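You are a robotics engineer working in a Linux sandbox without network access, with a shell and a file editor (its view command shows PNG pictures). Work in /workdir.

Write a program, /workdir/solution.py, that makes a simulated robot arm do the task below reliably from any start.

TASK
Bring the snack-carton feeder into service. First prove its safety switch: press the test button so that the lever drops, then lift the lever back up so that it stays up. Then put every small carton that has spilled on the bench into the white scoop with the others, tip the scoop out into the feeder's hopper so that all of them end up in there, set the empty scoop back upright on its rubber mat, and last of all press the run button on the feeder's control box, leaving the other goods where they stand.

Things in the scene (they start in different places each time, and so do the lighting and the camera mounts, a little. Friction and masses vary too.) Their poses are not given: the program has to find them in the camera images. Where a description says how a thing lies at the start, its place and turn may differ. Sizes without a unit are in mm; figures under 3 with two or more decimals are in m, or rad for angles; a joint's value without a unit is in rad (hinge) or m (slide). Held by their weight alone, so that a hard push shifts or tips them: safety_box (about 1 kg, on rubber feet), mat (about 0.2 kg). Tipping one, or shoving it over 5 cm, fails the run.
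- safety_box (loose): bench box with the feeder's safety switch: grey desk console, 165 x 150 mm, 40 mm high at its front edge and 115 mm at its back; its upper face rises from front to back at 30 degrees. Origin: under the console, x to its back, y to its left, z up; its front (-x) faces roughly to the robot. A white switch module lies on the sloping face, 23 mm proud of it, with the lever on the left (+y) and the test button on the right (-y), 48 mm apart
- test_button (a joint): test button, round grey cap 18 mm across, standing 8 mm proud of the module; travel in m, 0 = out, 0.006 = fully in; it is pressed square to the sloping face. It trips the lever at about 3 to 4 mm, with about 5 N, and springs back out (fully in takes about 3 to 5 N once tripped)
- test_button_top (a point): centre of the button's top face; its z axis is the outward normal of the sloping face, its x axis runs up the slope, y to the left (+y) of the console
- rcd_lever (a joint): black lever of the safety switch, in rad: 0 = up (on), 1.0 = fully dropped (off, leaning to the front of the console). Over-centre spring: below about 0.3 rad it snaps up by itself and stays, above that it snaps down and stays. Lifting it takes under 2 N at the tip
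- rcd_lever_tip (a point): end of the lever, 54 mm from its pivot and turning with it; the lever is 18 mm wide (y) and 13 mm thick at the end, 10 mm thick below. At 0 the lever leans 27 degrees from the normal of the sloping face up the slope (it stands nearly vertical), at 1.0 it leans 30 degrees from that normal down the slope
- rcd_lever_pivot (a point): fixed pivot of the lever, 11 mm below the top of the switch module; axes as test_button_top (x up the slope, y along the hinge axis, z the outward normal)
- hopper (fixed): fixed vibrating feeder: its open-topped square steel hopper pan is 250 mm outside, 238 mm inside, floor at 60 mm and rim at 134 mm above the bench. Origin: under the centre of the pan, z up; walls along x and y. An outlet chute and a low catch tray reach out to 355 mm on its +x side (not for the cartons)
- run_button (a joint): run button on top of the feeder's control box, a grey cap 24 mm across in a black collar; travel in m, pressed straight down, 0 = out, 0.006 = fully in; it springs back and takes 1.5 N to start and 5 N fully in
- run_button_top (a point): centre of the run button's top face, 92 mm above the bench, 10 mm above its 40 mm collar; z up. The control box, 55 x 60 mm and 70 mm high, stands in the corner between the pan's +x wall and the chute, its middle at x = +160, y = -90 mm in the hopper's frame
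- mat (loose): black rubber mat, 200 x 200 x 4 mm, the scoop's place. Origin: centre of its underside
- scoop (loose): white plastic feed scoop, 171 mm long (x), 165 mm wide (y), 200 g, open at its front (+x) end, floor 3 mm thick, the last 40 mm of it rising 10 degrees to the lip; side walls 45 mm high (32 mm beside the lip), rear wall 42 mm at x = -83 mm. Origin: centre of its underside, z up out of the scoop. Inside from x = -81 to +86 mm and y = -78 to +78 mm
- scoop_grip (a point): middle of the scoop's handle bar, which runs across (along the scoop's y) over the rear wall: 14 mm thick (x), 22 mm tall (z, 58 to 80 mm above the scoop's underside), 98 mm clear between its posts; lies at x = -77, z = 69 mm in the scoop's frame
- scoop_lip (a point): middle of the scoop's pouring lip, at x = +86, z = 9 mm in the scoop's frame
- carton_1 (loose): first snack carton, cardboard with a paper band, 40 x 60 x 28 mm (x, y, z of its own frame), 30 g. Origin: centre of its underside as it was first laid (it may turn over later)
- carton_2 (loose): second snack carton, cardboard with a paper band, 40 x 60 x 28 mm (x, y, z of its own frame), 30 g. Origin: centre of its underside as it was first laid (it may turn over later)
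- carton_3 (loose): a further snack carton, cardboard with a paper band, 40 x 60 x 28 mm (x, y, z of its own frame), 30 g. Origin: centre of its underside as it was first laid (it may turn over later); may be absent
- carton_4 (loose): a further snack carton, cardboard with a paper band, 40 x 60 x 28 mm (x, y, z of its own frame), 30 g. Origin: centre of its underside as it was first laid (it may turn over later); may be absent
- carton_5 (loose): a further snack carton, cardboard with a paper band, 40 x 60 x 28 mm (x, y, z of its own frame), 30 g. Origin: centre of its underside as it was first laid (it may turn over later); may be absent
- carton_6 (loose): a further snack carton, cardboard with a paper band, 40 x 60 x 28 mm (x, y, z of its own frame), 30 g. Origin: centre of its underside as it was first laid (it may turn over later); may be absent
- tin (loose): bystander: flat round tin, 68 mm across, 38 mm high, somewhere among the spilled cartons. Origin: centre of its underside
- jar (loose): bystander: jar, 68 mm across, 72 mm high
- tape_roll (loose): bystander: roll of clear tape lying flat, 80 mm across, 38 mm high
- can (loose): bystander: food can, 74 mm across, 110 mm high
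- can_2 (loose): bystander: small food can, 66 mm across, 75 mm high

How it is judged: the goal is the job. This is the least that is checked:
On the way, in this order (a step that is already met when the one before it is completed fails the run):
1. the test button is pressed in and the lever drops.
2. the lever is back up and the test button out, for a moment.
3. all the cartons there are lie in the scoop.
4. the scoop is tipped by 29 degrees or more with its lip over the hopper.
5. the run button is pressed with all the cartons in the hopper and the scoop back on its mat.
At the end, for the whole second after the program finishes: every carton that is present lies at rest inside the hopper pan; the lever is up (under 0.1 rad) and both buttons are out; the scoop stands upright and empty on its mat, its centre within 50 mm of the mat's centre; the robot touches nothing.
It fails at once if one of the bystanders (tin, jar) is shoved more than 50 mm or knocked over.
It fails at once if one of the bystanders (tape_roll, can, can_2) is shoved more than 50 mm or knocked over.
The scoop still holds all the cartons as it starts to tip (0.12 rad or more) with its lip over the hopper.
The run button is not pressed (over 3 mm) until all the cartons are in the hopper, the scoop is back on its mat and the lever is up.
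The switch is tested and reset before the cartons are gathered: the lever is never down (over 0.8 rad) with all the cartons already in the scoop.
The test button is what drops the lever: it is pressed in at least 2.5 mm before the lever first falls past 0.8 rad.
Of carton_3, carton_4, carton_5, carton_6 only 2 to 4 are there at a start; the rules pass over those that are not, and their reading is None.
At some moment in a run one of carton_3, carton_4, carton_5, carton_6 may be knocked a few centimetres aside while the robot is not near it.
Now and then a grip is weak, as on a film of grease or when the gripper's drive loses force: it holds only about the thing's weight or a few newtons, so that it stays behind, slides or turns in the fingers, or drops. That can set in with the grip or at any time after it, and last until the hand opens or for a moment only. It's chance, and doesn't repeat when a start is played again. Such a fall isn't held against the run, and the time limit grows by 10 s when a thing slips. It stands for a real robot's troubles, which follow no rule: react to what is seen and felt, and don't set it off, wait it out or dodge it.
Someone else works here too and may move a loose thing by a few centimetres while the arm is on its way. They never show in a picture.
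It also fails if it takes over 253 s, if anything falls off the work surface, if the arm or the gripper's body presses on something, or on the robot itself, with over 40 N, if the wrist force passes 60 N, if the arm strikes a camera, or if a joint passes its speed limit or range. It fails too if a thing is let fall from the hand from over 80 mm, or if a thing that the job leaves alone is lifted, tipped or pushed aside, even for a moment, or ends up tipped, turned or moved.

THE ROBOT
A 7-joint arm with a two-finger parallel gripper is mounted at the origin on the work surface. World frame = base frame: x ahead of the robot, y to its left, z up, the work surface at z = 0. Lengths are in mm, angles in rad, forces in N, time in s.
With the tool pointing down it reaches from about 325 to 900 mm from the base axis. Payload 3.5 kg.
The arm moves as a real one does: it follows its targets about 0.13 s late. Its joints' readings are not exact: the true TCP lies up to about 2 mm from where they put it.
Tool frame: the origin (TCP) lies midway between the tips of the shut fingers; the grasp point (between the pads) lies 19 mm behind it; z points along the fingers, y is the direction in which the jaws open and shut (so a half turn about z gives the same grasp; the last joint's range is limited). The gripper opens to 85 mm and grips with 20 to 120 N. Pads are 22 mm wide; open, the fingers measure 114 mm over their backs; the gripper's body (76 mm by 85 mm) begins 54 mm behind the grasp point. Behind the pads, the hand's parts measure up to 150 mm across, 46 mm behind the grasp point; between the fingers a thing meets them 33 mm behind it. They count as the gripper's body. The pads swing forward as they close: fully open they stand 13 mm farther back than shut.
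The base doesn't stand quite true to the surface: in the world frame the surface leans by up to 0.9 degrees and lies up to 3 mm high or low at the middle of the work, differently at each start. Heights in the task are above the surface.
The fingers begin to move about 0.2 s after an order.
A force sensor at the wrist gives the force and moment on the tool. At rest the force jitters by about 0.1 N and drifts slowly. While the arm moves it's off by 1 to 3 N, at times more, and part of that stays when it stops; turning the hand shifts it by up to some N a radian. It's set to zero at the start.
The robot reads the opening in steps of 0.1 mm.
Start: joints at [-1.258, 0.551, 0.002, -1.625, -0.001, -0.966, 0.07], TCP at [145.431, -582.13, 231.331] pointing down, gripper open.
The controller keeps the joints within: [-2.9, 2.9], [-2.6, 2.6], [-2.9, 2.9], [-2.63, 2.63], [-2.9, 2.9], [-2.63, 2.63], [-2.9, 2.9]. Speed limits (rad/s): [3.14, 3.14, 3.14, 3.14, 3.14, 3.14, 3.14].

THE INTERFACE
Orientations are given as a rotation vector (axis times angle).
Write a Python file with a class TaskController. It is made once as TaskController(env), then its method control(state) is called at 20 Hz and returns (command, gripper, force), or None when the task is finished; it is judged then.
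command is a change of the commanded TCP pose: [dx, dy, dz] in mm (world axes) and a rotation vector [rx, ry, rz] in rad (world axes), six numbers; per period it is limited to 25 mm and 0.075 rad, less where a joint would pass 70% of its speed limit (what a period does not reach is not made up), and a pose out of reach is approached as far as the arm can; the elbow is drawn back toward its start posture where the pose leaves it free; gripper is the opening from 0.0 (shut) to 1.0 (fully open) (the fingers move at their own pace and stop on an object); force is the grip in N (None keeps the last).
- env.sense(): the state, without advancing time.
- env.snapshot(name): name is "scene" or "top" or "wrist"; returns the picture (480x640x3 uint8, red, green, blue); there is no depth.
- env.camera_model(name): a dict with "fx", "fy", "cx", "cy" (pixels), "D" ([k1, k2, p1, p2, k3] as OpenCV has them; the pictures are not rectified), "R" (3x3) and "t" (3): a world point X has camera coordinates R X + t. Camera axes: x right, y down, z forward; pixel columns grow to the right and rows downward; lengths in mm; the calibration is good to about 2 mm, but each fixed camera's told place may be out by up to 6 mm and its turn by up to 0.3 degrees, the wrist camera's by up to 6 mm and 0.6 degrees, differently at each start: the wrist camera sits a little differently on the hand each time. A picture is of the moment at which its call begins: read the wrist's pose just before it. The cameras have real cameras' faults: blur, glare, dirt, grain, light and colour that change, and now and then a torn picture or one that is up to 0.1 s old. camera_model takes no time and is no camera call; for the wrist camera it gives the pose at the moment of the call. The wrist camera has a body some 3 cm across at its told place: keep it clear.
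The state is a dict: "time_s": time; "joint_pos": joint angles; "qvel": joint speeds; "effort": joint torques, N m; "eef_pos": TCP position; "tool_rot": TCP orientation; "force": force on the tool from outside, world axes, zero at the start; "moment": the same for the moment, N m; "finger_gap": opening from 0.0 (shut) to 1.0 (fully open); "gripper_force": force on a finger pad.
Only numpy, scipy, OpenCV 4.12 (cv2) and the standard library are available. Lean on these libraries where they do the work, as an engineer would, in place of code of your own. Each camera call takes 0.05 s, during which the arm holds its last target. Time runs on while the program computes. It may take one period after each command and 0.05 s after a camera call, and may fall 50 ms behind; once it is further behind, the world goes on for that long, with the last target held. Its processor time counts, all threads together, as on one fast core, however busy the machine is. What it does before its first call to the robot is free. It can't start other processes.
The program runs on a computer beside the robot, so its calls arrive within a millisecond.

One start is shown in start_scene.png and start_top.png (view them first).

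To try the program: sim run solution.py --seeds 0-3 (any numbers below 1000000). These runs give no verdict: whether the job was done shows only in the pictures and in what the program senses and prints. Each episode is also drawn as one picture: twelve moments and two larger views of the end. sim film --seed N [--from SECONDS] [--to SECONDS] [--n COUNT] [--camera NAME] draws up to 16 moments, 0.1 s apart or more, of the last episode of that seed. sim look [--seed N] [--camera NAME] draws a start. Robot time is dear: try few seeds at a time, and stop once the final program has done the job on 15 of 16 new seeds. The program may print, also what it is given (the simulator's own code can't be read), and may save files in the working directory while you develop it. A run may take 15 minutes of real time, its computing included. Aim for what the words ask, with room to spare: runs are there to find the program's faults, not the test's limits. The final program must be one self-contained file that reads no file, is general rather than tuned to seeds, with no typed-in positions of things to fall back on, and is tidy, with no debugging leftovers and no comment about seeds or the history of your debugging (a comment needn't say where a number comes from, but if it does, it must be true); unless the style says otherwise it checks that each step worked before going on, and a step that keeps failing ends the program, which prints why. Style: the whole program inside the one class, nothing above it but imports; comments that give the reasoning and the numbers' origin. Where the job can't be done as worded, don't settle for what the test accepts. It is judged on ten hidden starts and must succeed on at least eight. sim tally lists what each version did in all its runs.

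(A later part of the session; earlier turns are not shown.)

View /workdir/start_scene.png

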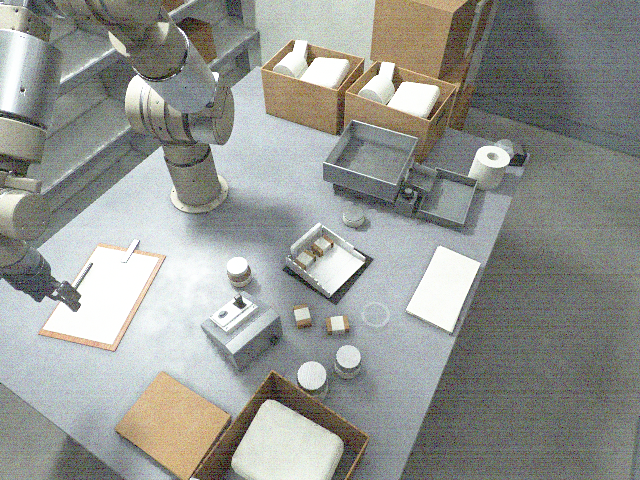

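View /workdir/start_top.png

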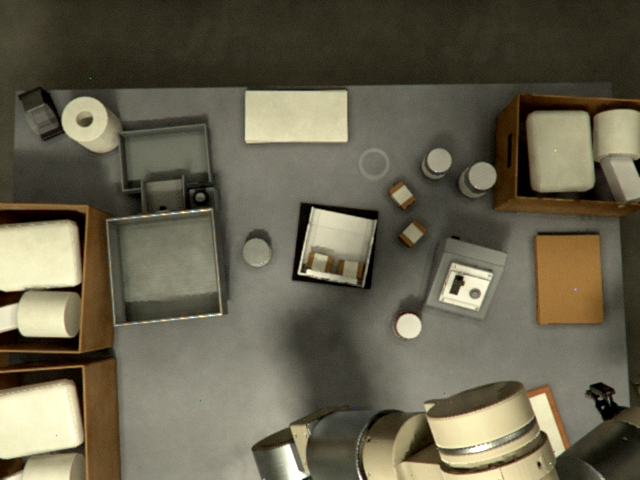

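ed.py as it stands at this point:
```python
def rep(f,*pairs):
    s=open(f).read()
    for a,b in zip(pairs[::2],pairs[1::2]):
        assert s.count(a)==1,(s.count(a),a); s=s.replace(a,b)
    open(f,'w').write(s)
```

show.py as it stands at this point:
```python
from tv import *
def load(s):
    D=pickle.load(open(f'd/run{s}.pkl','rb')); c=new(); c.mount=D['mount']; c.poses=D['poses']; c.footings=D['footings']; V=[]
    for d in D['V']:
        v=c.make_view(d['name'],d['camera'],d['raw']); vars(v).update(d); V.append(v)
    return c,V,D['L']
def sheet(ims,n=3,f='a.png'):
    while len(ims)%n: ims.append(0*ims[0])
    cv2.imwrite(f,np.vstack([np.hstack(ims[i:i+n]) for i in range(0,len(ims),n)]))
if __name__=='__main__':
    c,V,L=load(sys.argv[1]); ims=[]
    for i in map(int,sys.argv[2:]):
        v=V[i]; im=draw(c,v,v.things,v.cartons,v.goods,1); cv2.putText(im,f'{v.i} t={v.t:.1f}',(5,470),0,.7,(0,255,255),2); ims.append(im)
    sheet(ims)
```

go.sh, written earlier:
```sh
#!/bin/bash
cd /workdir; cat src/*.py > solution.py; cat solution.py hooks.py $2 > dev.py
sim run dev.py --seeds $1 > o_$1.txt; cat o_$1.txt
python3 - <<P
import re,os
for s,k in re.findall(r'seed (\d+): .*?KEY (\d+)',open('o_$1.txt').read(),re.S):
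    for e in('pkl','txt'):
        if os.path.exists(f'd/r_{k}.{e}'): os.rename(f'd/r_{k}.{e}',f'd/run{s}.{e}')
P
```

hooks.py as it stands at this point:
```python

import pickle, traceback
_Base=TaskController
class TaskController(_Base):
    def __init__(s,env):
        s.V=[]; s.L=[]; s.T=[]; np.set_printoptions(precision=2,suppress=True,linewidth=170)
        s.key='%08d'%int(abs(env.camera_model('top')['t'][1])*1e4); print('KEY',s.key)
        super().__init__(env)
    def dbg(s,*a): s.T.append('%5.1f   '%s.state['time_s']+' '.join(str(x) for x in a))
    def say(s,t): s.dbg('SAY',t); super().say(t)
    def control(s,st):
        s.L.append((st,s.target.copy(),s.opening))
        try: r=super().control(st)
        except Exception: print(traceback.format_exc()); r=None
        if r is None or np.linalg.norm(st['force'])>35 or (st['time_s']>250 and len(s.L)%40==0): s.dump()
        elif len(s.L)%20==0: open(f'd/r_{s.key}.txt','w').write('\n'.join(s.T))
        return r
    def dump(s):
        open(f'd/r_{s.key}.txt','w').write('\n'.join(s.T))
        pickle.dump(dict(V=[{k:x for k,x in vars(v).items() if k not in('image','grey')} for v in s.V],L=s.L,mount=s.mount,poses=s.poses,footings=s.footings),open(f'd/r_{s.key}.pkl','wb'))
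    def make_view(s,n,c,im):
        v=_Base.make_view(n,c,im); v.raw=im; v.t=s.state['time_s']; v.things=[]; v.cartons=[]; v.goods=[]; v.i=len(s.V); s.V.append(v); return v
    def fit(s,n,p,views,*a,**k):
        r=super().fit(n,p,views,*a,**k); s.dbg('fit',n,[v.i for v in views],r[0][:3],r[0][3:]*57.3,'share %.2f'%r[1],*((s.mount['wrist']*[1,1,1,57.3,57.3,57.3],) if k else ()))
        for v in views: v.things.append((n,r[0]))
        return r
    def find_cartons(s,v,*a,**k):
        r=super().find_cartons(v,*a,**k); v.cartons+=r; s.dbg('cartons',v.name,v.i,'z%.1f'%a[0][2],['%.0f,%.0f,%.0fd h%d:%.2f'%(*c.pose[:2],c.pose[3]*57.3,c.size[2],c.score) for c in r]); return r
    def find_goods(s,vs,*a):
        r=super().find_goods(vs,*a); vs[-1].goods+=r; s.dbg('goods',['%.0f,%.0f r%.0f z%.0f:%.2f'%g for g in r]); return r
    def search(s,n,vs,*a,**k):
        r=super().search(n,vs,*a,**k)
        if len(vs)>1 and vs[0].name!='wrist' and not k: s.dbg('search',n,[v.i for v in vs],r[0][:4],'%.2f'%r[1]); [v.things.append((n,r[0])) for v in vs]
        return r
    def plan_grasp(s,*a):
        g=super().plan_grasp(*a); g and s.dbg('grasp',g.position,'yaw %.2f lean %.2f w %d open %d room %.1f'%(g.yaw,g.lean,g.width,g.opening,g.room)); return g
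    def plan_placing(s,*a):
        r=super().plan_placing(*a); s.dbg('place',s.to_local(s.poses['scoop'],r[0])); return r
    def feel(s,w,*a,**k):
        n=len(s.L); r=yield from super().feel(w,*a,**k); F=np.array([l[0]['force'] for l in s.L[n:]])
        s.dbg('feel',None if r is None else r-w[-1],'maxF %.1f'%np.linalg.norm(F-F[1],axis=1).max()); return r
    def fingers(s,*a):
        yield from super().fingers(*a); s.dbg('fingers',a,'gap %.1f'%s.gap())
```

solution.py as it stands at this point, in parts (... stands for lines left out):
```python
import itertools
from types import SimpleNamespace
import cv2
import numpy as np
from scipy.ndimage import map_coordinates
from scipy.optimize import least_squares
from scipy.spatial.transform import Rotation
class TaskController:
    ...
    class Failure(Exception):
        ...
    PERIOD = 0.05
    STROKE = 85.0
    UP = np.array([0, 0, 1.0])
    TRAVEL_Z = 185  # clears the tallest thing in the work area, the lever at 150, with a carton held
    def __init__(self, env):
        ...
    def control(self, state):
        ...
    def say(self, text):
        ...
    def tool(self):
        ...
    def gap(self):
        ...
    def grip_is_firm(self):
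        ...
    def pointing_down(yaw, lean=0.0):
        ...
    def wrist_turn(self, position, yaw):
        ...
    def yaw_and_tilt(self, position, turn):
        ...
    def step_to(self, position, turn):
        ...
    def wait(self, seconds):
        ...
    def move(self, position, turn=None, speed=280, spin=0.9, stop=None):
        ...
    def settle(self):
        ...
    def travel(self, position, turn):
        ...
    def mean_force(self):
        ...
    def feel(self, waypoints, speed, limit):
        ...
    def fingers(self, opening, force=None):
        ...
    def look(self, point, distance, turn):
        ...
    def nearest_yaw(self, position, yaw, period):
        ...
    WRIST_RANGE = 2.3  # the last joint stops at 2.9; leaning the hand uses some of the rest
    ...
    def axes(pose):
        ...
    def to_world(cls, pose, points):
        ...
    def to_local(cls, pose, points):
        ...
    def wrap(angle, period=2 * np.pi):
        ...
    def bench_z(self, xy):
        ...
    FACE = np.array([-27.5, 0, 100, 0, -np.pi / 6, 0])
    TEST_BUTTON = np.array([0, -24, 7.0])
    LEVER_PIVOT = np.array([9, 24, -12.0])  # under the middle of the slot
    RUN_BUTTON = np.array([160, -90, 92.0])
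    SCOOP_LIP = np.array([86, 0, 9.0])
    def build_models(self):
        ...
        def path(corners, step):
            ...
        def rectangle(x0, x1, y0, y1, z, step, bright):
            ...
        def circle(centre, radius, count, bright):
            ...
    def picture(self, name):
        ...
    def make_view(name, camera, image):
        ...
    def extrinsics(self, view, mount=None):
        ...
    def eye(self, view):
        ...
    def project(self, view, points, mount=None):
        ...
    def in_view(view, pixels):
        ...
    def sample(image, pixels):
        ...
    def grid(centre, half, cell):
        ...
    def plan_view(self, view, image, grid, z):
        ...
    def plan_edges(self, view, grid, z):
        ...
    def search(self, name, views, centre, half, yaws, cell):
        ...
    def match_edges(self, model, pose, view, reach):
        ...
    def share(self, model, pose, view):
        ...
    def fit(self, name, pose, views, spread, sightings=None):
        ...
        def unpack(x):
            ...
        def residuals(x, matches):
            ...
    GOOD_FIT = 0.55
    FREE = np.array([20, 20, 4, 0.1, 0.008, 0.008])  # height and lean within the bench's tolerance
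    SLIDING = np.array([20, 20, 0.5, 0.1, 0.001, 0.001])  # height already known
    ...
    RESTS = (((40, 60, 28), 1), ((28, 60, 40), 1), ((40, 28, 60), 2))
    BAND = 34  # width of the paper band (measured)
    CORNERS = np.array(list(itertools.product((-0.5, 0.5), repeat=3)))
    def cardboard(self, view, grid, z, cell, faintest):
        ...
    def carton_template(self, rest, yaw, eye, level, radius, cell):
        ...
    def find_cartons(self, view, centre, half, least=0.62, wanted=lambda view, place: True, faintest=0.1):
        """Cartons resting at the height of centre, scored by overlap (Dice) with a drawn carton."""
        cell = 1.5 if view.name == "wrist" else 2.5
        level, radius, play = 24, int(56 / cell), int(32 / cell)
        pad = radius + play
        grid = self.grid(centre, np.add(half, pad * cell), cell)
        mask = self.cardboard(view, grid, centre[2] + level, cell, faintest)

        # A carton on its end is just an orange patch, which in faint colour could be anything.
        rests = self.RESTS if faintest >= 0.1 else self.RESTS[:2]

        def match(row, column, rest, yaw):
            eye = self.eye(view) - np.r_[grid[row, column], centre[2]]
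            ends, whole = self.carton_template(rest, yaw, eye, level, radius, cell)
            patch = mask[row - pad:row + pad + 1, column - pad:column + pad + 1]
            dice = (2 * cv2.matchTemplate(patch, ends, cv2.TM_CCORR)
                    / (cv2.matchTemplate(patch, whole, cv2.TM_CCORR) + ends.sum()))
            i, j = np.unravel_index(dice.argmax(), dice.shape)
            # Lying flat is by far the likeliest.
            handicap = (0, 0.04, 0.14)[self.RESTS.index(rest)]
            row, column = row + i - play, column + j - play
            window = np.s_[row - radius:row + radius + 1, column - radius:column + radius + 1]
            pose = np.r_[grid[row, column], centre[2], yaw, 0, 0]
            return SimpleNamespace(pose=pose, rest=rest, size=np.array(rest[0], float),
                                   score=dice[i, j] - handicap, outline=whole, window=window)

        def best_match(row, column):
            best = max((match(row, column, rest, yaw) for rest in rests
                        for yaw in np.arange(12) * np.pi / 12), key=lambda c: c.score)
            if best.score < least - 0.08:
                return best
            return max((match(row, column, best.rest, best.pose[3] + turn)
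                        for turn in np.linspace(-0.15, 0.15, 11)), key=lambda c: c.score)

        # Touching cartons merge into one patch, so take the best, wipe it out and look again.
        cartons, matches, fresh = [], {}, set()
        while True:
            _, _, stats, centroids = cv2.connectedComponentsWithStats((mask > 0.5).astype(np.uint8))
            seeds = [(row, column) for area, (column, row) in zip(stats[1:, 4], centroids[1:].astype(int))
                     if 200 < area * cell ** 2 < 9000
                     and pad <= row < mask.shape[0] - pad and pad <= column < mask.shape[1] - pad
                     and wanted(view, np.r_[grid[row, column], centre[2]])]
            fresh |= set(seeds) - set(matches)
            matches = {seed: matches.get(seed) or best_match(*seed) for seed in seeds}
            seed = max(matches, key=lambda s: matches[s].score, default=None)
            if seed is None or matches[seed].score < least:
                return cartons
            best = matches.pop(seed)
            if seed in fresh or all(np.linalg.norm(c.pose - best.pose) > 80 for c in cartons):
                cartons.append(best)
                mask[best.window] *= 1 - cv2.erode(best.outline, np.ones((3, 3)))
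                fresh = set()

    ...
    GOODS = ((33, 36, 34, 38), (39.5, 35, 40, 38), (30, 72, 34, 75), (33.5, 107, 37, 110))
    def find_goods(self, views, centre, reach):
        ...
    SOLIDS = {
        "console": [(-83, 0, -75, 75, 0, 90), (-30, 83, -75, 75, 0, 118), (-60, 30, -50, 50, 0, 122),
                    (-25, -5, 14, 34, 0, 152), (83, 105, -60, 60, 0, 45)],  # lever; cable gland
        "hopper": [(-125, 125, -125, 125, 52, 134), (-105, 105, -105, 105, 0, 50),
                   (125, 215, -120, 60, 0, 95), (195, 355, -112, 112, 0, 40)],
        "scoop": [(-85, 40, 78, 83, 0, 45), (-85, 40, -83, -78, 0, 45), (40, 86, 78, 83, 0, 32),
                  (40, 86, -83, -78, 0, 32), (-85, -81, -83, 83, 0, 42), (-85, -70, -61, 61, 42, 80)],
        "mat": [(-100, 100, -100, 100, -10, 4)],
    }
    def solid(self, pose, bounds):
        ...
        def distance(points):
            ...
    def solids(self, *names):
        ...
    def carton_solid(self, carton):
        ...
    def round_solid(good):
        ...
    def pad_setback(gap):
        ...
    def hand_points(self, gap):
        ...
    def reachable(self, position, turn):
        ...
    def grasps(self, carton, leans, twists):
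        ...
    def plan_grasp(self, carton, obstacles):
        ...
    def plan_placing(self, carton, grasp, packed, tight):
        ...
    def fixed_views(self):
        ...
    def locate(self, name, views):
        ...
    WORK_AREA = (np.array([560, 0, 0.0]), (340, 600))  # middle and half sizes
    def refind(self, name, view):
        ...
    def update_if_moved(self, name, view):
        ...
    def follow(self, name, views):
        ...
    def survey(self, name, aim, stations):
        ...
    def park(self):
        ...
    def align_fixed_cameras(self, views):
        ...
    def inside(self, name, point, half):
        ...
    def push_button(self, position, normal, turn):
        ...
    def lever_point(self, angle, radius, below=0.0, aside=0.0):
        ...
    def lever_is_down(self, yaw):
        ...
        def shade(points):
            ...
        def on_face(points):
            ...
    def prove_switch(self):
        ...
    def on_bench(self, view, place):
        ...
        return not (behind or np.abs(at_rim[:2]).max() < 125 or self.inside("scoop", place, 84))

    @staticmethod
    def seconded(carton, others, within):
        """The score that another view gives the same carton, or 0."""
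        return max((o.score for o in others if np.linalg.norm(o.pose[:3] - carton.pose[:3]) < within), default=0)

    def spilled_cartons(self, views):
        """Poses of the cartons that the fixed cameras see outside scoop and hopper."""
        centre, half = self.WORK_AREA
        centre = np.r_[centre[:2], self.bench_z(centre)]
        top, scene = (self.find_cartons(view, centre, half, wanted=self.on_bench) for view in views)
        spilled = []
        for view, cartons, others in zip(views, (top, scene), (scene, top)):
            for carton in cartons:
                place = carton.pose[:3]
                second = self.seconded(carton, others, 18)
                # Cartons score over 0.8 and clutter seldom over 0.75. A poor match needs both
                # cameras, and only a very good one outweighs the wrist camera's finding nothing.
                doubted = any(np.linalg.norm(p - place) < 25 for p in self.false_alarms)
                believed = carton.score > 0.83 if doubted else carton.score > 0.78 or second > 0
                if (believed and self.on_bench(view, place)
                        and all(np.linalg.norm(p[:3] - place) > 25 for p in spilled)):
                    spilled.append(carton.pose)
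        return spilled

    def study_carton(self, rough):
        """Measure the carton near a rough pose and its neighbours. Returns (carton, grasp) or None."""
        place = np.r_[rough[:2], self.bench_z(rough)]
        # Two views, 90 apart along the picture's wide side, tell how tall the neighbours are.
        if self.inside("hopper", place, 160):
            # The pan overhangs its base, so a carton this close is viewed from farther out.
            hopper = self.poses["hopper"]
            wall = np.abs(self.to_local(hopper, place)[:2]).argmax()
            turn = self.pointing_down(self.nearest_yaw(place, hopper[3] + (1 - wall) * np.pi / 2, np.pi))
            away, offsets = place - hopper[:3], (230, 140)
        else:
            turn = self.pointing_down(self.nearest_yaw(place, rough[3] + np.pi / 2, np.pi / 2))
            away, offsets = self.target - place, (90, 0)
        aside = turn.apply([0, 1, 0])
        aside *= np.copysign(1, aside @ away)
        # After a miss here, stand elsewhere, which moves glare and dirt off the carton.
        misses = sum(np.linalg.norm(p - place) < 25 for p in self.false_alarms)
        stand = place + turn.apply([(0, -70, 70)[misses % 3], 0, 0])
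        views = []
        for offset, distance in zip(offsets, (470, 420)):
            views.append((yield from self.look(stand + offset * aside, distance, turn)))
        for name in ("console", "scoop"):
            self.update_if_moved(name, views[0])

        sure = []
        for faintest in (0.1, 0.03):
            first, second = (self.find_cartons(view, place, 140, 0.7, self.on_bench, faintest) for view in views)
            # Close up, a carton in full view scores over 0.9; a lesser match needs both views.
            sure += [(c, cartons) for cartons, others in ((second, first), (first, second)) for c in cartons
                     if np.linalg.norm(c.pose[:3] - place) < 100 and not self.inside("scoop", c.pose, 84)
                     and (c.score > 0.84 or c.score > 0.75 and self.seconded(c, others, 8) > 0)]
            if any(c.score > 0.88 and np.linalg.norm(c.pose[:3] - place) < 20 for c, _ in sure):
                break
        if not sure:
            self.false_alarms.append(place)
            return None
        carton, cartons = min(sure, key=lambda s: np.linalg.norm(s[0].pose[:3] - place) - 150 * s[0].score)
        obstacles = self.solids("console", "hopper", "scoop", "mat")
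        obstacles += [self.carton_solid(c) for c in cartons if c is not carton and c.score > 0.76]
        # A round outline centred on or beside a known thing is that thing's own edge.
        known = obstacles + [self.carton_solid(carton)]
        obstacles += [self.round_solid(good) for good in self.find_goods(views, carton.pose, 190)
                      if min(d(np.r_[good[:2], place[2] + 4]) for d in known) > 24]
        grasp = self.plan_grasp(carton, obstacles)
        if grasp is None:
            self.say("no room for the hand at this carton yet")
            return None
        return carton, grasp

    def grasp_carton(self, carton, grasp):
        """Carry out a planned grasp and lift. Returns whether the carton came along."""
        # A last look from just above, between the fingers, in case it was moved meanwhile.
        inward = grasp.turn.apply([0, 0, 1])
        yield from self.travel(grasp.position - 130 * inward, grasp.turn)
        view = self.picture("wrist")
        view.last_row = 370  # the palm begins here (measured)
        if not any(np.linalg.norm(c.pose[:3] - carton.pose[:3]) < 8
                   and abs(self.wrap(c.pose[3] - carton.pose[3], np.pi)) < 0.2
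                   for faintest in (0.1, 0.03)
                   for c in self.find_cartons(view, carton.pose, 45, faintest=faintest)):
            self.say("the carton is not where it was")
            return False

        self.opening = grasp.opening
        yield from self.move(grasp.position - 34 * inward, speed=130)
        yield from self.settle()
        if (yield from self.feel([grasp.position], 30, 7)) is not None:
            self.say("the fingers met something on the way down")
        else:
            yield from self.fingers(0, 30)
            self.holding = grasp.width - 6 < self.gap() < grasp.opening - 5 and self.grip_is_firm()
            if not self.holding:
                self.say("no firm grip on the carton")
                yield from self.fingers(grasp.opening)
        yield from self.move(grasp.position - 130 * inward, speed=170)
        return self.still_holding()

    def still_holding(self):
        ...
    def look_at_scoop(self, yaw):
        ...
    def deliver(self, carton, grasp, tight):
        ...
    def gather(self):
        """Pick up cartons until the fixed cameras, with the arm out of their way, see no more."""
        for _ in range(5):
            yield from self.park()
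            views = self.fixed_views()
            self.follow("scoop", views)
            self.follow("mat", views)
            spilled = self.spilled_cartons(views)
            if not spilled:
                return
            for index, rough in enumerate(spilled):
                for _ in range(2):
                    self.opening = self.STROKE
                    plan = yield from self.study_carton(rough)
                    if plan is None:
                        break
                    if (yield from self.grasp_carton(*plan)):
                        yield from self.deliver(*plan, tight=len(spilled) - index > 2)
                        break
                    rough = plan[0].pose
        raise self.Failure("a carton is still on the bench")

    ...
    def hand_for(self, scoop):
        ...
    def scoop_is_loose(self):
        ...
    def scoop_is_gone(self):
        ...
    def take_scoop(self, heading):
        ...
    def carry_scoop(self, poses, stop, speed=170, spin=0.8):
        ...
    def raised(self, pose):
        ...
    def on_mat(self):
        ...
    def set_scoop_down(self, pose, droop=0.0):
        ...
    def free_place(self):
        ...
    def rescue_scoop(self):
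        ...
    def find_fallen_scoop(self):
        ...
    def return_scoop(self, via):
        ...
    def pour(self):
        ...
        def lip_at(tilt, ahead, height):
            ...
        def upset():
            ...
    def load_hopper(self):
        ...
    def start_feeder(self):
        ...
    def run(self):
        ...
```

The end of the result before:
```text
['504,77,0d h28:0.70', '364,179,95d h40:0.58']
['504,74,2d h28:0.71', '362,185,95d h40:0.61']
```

```bash
cd /workdir; python3 - <<'E'
from ed import rep
rep('src/3vision.py','''        # A carton on its end''','''        # Where the pan's overhang, 54 up, hides the bench, a missing part is not held against a match.
        eye, hopper = self.eye(view), self.poses["hopper"]
        rise = (hopper[2] + 54 - centre[2] - level) / (eye[2] - centre[2] - level)
        at_pan = (grid + rise * (eye[:2] - grid) - hopper[:2]) @ self.axes(hopper)[:2, :2]
        hidden = np.float32((np.abs(at_pan).max(axis=2) < 125) & (rise > 0))
        # A carton on its end''','''            eye = self.eye(view) - np.r_[grid[row, column], centre[2]]
            ends, whole = self.carton_template(rest, yaw, eye, level, radius, cell)
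            patch = mask[row - pad:row + pad + 1, column - pad:column + pad + 1]
            dice = (2 * cv2.matchTemplate(patch, ends, cv2.TM_CCORR)
                    / (cv2.matchTemplate(patch, whole, cv2.TM_CCORR) + ends.sum()))
''','''            origin = np.r_[grid[row, column], centre[2]]
            ends, whole = self.carton_template(rest, yaw, eye - origin, level, radius, cell)
            patch = np.s_[row - pad:row + pad + 1, column - pad:column + pad + 1]
            expected = ends.sum()
            if hidden[patch].any():
                excused = 0.9 * cv2.matchTemplate(hidden[patch], ends, cv2.TM_CCORR)
                expected = expected - np.minimum(excused, 0.4 * expected)
            dice = (2 * cv2.matchTemplate(mask[patch], ends, cv2.TM_CCORR)
                    / (cv2.matchTemplate(mask[patch], whole, cv2.TM_CCORR) + expected))
''')
s=open('src/5task.py').read()
a=s.index("    def spilled_cartons");b=s.index("    def study_carton")
s=s[:a]+'''    def spilled_cartons(self, views):
        """The cartons that the fixed cameras see outside scoop and hopper."""
        centre, half = self.WORK_AREA
        centre = np.r_[centre[:2], self.bench_z(centre)]
        top, scene = ([c for c in self.find_cartons(view, centre, half, wanted=self.on_bench)
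                       if self.on_bench(view, c.pose[:3])] for view in views)
        spilled = []
        for carton, others in sorted([(c, scene) for c in top] + [(c, top) for c in scene],
                                     key=lambda pair: -pair[0].score):
            # Cartons score over 0.8 and clutter seldom over 0.75. A poor match needs both
            # cameras, and only a clear one outweighs the wrist camera's having found nothing.
            doubted = any(np.linalg.norm(p - carton.pose[:3]) < 25 for p in self.false_alarms)
            likely = carton.score > 0.78 or self.seconded(carton, others, 18)
            if ((carton.score > self.CLEAR_MATCH or likely and not doubted)
                    and not self.seconded(carton, spilled, 25)):
                spilled.append(carton)
        return spilled

    CLEAR_MATCH = 0.84

'''+s[b:]
open('src/5task.py','w').write(s)
rep('src/5task.py','''        """The score that another view gives the same carton, or 0."""
        return max((o.score for o in others if np.linalg.norm(o.pose[:3] - carton.pose[:3]) < within), default=0)''','''        return any(np.linalg.norm(other.pose[:2] - carton.pose[:2]) < within for other in others)''',
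"near a rough pose and its neighbours.","that a fixed camera saw, and its neighbours.","np.r_[rough[:2], self.bench_z(rough)]","np.r_[rough.pose[:2], self.bench_z(rough.pose)]","rough[3] + np.pi / 2, np.pi / 2","rough.pose[3], np.pi / 2",
"140, 0.7, self.on_bench","140, 0.55, self.on_bench","(c.score > 0.84 or c.score > 0.75 and self.seconded(c, others, 8) > 0)","(c.score > self.CLEAR_MATCH or c.score > 0.75 and self.seconded(c, others, 8))",
'''        if not sure:
''','''        if not sure and rough.score > self.CLEAR_MATCH and self.seconded(rough, first + second, 15):
            # The wrist camera can only tell that it is still there: go by the fixed camera.
            rough.pose[2] = place[2]
            sure = [(rough, [])]
        if not sure:
''','''        if not any(np.linalg.norm(c.pose[:3] - carton.pose[:3]) < 8
                   and abs(self.wrap(c.pose[3] - carton.pose[3], np.pi)) < 0.2
                   for faintest in (0.1, 0.03)
                   for c in self.find_cartons(view, carton.pose, 45, faintest=faintest)):''','''        if not any(self.seconded(carton, [c], 7 if c.score > 0.9 else 14)
                   and abs(self.wrap(c.pose[3] - carton.pose[3], np.pi)) < 0.25
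                   for faintest in (0.1, 0.03)
                   for c in self.find_cartons(view, carton.pose, 45, 0.55, faintest=faintest)):''',"rough = plan[0].pose","rough = plan[0]")
E
cat src/*.py > solution.py; python3 - <<'E'
from show import *
c,V,L=load(9)
for i in (24,25,14,15): print(['%.0f,%.0f,%.0fd h%d:%.2f'%(*k.pose[:2],k.pose[3]*57.3,k.size[2],k.score) for k in c.find_cartons(V[i],np.array([365,185,-4.]),140,.5,c.on_bench,.03 if i>20 else .1)])
E
./go.sh 9,2; sed -n '/ 7[0-9]\.[0-9] /,/ 11[0-9]\./p' d/run9.txt | cut -c1-200;  grep -hE "grasp|place|feel" d/run2.txt
```

```text
['504,77,0d h28:0.70', '362,202,95d h28:0.69']
['364,197,90d h28:0.75', '504,74,2d h28:0.71']
['365,188,92d h40:0.83']
['360,200,90d h28:0.92']
seed 9: ran (177.52 s, 20.17 s of it while the program computed)
  peaks (forces smoothed over 0.04 s; joint_speed as a share of its limit): {'wrist_N': 13.66, 'joint_speed': 0.7}; upsets: ['carton_4 was moved 22 mm at 23.1 s', 'carton_6 knocked at 36.5 s']
  printed:
    KEY 05416739
     18.0 s: the test button dropped the lever
     27.8 s: the lever is back up
     45.4 s: the carton is not where it was
     54.5 s: the carton is not where it was
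     73.0 s: put a carton in the scoop
     90.5 s: put a carton in the scoop
    102.0 s: the carton is not where it was
    111.3 s: the carton is not where it was
    123.8 s: the carton is not where it was
    133.0 s: the carton is not where it was
    145.1 s: the carton is not where it was
    154.2 s: the carton is not where it was
    166.6 s: the carton is not where it was
    175.8 s: the carton is not where it was
    175.8 s: giving up: a carton is still on the bench
seed 2: ran (127.34 s, 14.89 s of it while the program computed)
  peaks (forces smoothed over 0.04 s; joint_speed as a share of its limit): {'wrist_N': 13.09, 'joint_speed': 0.51}; upsets: ['carton_5 knocked at 59.0 s', 'carton_3 was moved 19 mm at 63.2 s']
  printed:
    KEY 05359493
     18.0 s: the test button dropped the lever
     27.9 s: the lever is back up
     58.0 s: put a carton in the scoop
     64.0 s: the carton is not where it was
     81.5 s: put a carton in the scoop
    101.5 s: tipped the scoop out
    118.1 s: bench and scoop are clear; about 4 cartons show in the hopper
    126.0 s: pressed the run button 6.4 mm in
seed 2 drawn, picture: /workdir/pics/film_23_2.png
seed 9 drawn, picture: /workdir/pics/film_23_9.png
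2 run
 72.1   feel None maxF 0.6
 72.6   fingers (45.115925058548,) gap 45.1
 73.0   SAY put a carton in the scoop
 76.9   cartons wrist 26 z-0.5 ['422,-180,3d h28:0.92']
 76.9   cartons wrist 27 z-0.5 ['424,-180,3d h28:0.95']
 76.9   goods ['304,-152 r34 z74:0.81', '366,-26 r34 z37:0.52', '576,-284 r34 z74:0.34', '432,-178 r34 z37:0.32', '432,-174 r34 z74:0.31', '490,-68 r34 z37:0.27', '342,-320 r37 z109:0.25']
 76.9   grasp [ 424.   -180.      6.61] yaw 1.63 lean 0.00 w 40 open 60 room 21.3
 79.1   cartons wrist 28 z-0.5 ['422,-180,3d h28:0.94']
 82.3   feel None maxF 0.7
 82.8   fingers (0, 30) gap 39.1
 85.7   fit scoop [29] [539.25 -10.87   2.68] [ 5.04  0.24 -0.04] share 0.95
 85.7   cartons wrist 29 z6.7 ['539,30,3d h28:0.92', '488,25,3d h28:0.88', '497,-53,3d h40:0.83']
 85.7   place [  9.97 -42.01  10.12]
 89.6   feel None maxF 0.7
 90.0   fingers (45.115925058548,) gap 45.1
 90.5   SAY put a carton in the scoop
 92.8   search scoop [31, 32] [539.25 -10.87   2.68   0.09] 0.70
 92.8   search mat [31, 32] [535.7   -6.74  -1.51   0.04] 0.81
 92.8   cartons top 31 z-1.9 ['362,192,93d h28:0.85', '878,-590,90d h60:0.66', '878,-628,90d h60:0.65', '602,72,65d h40:0.64', '902,-565,33d h28:0.63', '665,-532,55d h28:0.63', '848,-508,45d h40:0.63'
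 92.8   cartons scene 32 z-1.9 ['362,195,97d h28:0.92']
 97.9   fit console [33] [ 359.6  -335.05    0.31] [-29.16   0.46   0.12] share 0.76
 97.9   cartons wrist 33 z-3.9 []
 97.9   cartons wrist 34 z-3.9 []
 97.9   cartons wrist 33 z-3.9 ['364,200,90d h28:0.72', '496,76,2d h28:0.64']
 97.9   cartons wrist 34 z-3.9 ['362,196,93d h28:0.73', '492,74,0d h28:0.72']
 97.9   goods ['346,15 r34 z34:0.75', '366,323 r37 z106:0.26']
 97.9   grasp [362.05 198.75   7.99] yaw 1.69 lean 0.90 w 60 open 80 room 10.7
102.0   cartons wrist 35 z-3.9 []
102.0   cartons wrist 35 z-3.9 []
102.0   SAY the carton is not where it was
107.1   cartons wrist 36 z-3.9 []
107.1   cartons wrist 37 z-3.9 []
107.1   cartons wrist 36 z-3.9 ['364,200,90d h28:0.71', '496,76,2d h28:0.70']
107.1   cartons wrist 37 z-3.9 ['362,196,93d h28:0.75', '493,74,-2d h40:0.67']
107.1   goods ['346,15 r34 z34:0.75', '366,323 r37 z106:0.26']
107.1   grasp [362.05 198.75   7.99] yaw 1.69 lean 0.90 w 60 open 80 room 10.7
111.3   cartons wrist 38 z-3.9 []
111.3   cartons wrist 38 z-3.9 []
111.3   SAY the carton is not where it was
114.1   search scoop [40, 41] [539.25 -10.87   2.68   0.09] 0.69
114.1   search mat [40, 41] [535.7   -6.74  -1.51   0.04] 0.81
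114.1   cartons top 40 z-1.9 ['362,192,93d h28:0.81', '575,295,47d h40:0.72', '460,15,67d h40:0.66']
114.1   cartons scene 41 z-1.9 ['362,195,97d h28:0.93', '638,-395,2d h28:0.65', '650,-415,2d h28:0.66']
119.7   cartons wrist 42 z-3.9 []
119.7   cartons wrist 43 z-3.9 []
119.7   cartons wrist 42 z-3.9 ['364,200,90d h28:0.70', '496,76,2d h28:0.69']
119.7   cartons wrist 43 z-3.9 ['362,196,93d h28:0.73']
119.7   goods ['346,15 r34 z34:0.75', '368,321 r37 z106:0.26']
119.7   grasp [362.05 198.75   7.99] yaw 1.69 lean 0.90 w 60 open 80 room 10.7
123.8   cartons wrist 44 z-3.9 []
123.8   cartons wrist 44 z-3.9 []
123.8   SAY the carton is not where it was
128.8   cartons wrist 45 z-3.9 []
128.8   cartons wrist 46 z-3.9 []
128.8   cartons wrist 45 z-3.9 ['364,200,90d h28:0.70', '496,76,0d h28:0.70']
128.8   cartons wrist 46 z-3.9 ['362,196,93d h28:0.73', '492,74,0d h40:0.70']
128.8   goods ['346,15 r34 z34:0.75', '366,323 r37 z106:0.26']
128.8   grasp [362.05 198.75   7.99] yaw 1.69 lean 0.90 w 60 open 80 room 10.7
133.0   cartons wrist 47 z-3.9 []
133.0   cartons wrist 47 z-3.9 []
133.0   SAY the carton is not where it was
135.8   search scoop [49, 50] [539.25 -10.87   2.68   0.09] 0.69
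135.8   search mat [49, 50] [535.7   -6.74  -1.51   0.04] 0.81
135.8   cartons top 49 z-1.9 ['362,192,93d h28:0.83', '460,15,65d h40:0.65']
135.8   cartons scene 50 z-1.9 ['362,195,97d h28:0.93']
141.1   cartons wrist 51 z-3.9 []
141.1   cartons wrist 52 z-3.9 []
141.1   cartons wrist 51 z-3.9 ['364,200,90d h28:0.72', '496,76,2d h28:0.71']
141.1   cartons wrist 52 z-3.9 ['362,196,93d h28:0.72', '492,74,0d h40:0.70']
141.1   goods ['346,15 r34 z34:0.75', '368,321 r37 z106:0.25']
141.1   grasp [362.05 198.75   7.99] yaw 1.69 lean 0.90 w 60 open 80 room 10.7
145.1   cartons wrist 53 z-3.9 []
145.1   cartons wrist 53 z-3.9 []
145.1   SAY the carton is not where it was
150.2   cartons wrist 54 z-3.9 []
150.2   cartons wrist 55 z-3.9 []
150.2   cartons wrist 54 z-3.9 ['493,76,2d h28:0.70', '364,201,90d h28:0.70']
150.2   cartons wrist 55 z-3.9 ['362,196,93d h28:0.75', '492,74,0d h40:0.68']
150.2   goods ['346,15 r34 z34:0.75', '366,323 r37 z106:0.26']
150.2   grasp [362.05 198.75   7.99] yaw 1.69 lean 0.90 w 60 open 80 room 10.7
154.2   cartons wrist 56 z-3.9 []
154.2   cartons wrist 56 z-3.9 []
154.2   SAY the carton is not where it was
157.1   search scoop [58, 59] [539.25 -10.87   2.68   0.09] 0.69
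157.1   search mat [58, 59] [535.7   -6.74  -1.51   0.04] 0.81
157.1   cartons top 58 z-1.9 ['362,192,93d h28:0.84', '578,302,50d h40:0.69', '465,-15,90d h28:0.65']
157.1   cartons scene 59 z-1.9 ['362,195,97d h28:0.92', '638,-395,2d h28:0.65', '648,-415,2d h28:0.66']
162.4   cartons wrist 60 z-3.9 []
162.4   cartons wrist 61 z-3.9 []
162.4   cartons wrist 60 z-3.9 ['496,76,2d h28:0.71', '364,200,90d h28:0.71']
162.4   cartons wrist 61 z-3.9 ['362,196,93d h28:0.73', '492,74,0d h40:0.71']
162.4   goods ['346,15 r34 z34:0.75', '368,321 r37 z106:0.25']
162.4   grasp [362.05 198.75   7.99] yaw 1.69 lean 0.90 w 60 open 80 room 10.7
166.6   cartons wrist 62 z-3.9 []
166.6   cartons wrist 62 z-3.9 []
166.6   SAY the carton is not where it was
171.6   cartons wrist 63 z-3.9 []
171.6   cartons wrist 64 z-3.9 []
171.6   cartons wrist 63 z-3.9 ['498,76,-3d h28:0.72', '364,200,90d h28:0.71']
171.6   cartons wrist 64 z-3.9 ['362,196,93d h28:0.75', '494,74,-2d h40:0.66']
171.6   goods ['346,15 r34 z34:0.75', '366,323 r37 z106:0.26']
171.6   grasp [362.05 198.75   7.99] yaw 1.69 lean 0.90 w 60 open 80 room 10.7
175.8   cartons wrist 65 z-3.9 []
175.8   cartons wrist 65 z-3.9 []
175.8   SAY the carton is not where it was
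175.8   SAY giving up: a carton is still on the bench
 16.3   feel [-2.04  1.11  3.28] maxF 12.6
 26.0   feel None maxF 1.3
 42.3   grasp [412.5  163.     5.52] yaw 4.65 lean 0.00 w 40 open 60 room 20.3
 49.5   feel None maxF 0.8
 53.0   place [ 1.01 42.04 14.12]
 57.1   feel None maxF 4.9
 61.8   grasp [ 670.   -225.      4.66] yaw 5.00 lean 0.00 w 40 open 60 room 22.0
 67.2   grasp [ 681.9  -218.68    4.66] yaw 5.00 lean 0.00 w 40 open 60 room 23.2
 72.2   feel None maxF 0.9
 76.2   place [ 10.01 -25.96  14.06]
 80.6   feel None maxF 0.7
 94.5   feel None maxF 0.6
108.8   feel [ 0.28 -0.24  7.46] maxF 13.5
124.8   feel [0.17 0.2  7.76] maxF 13.5
```

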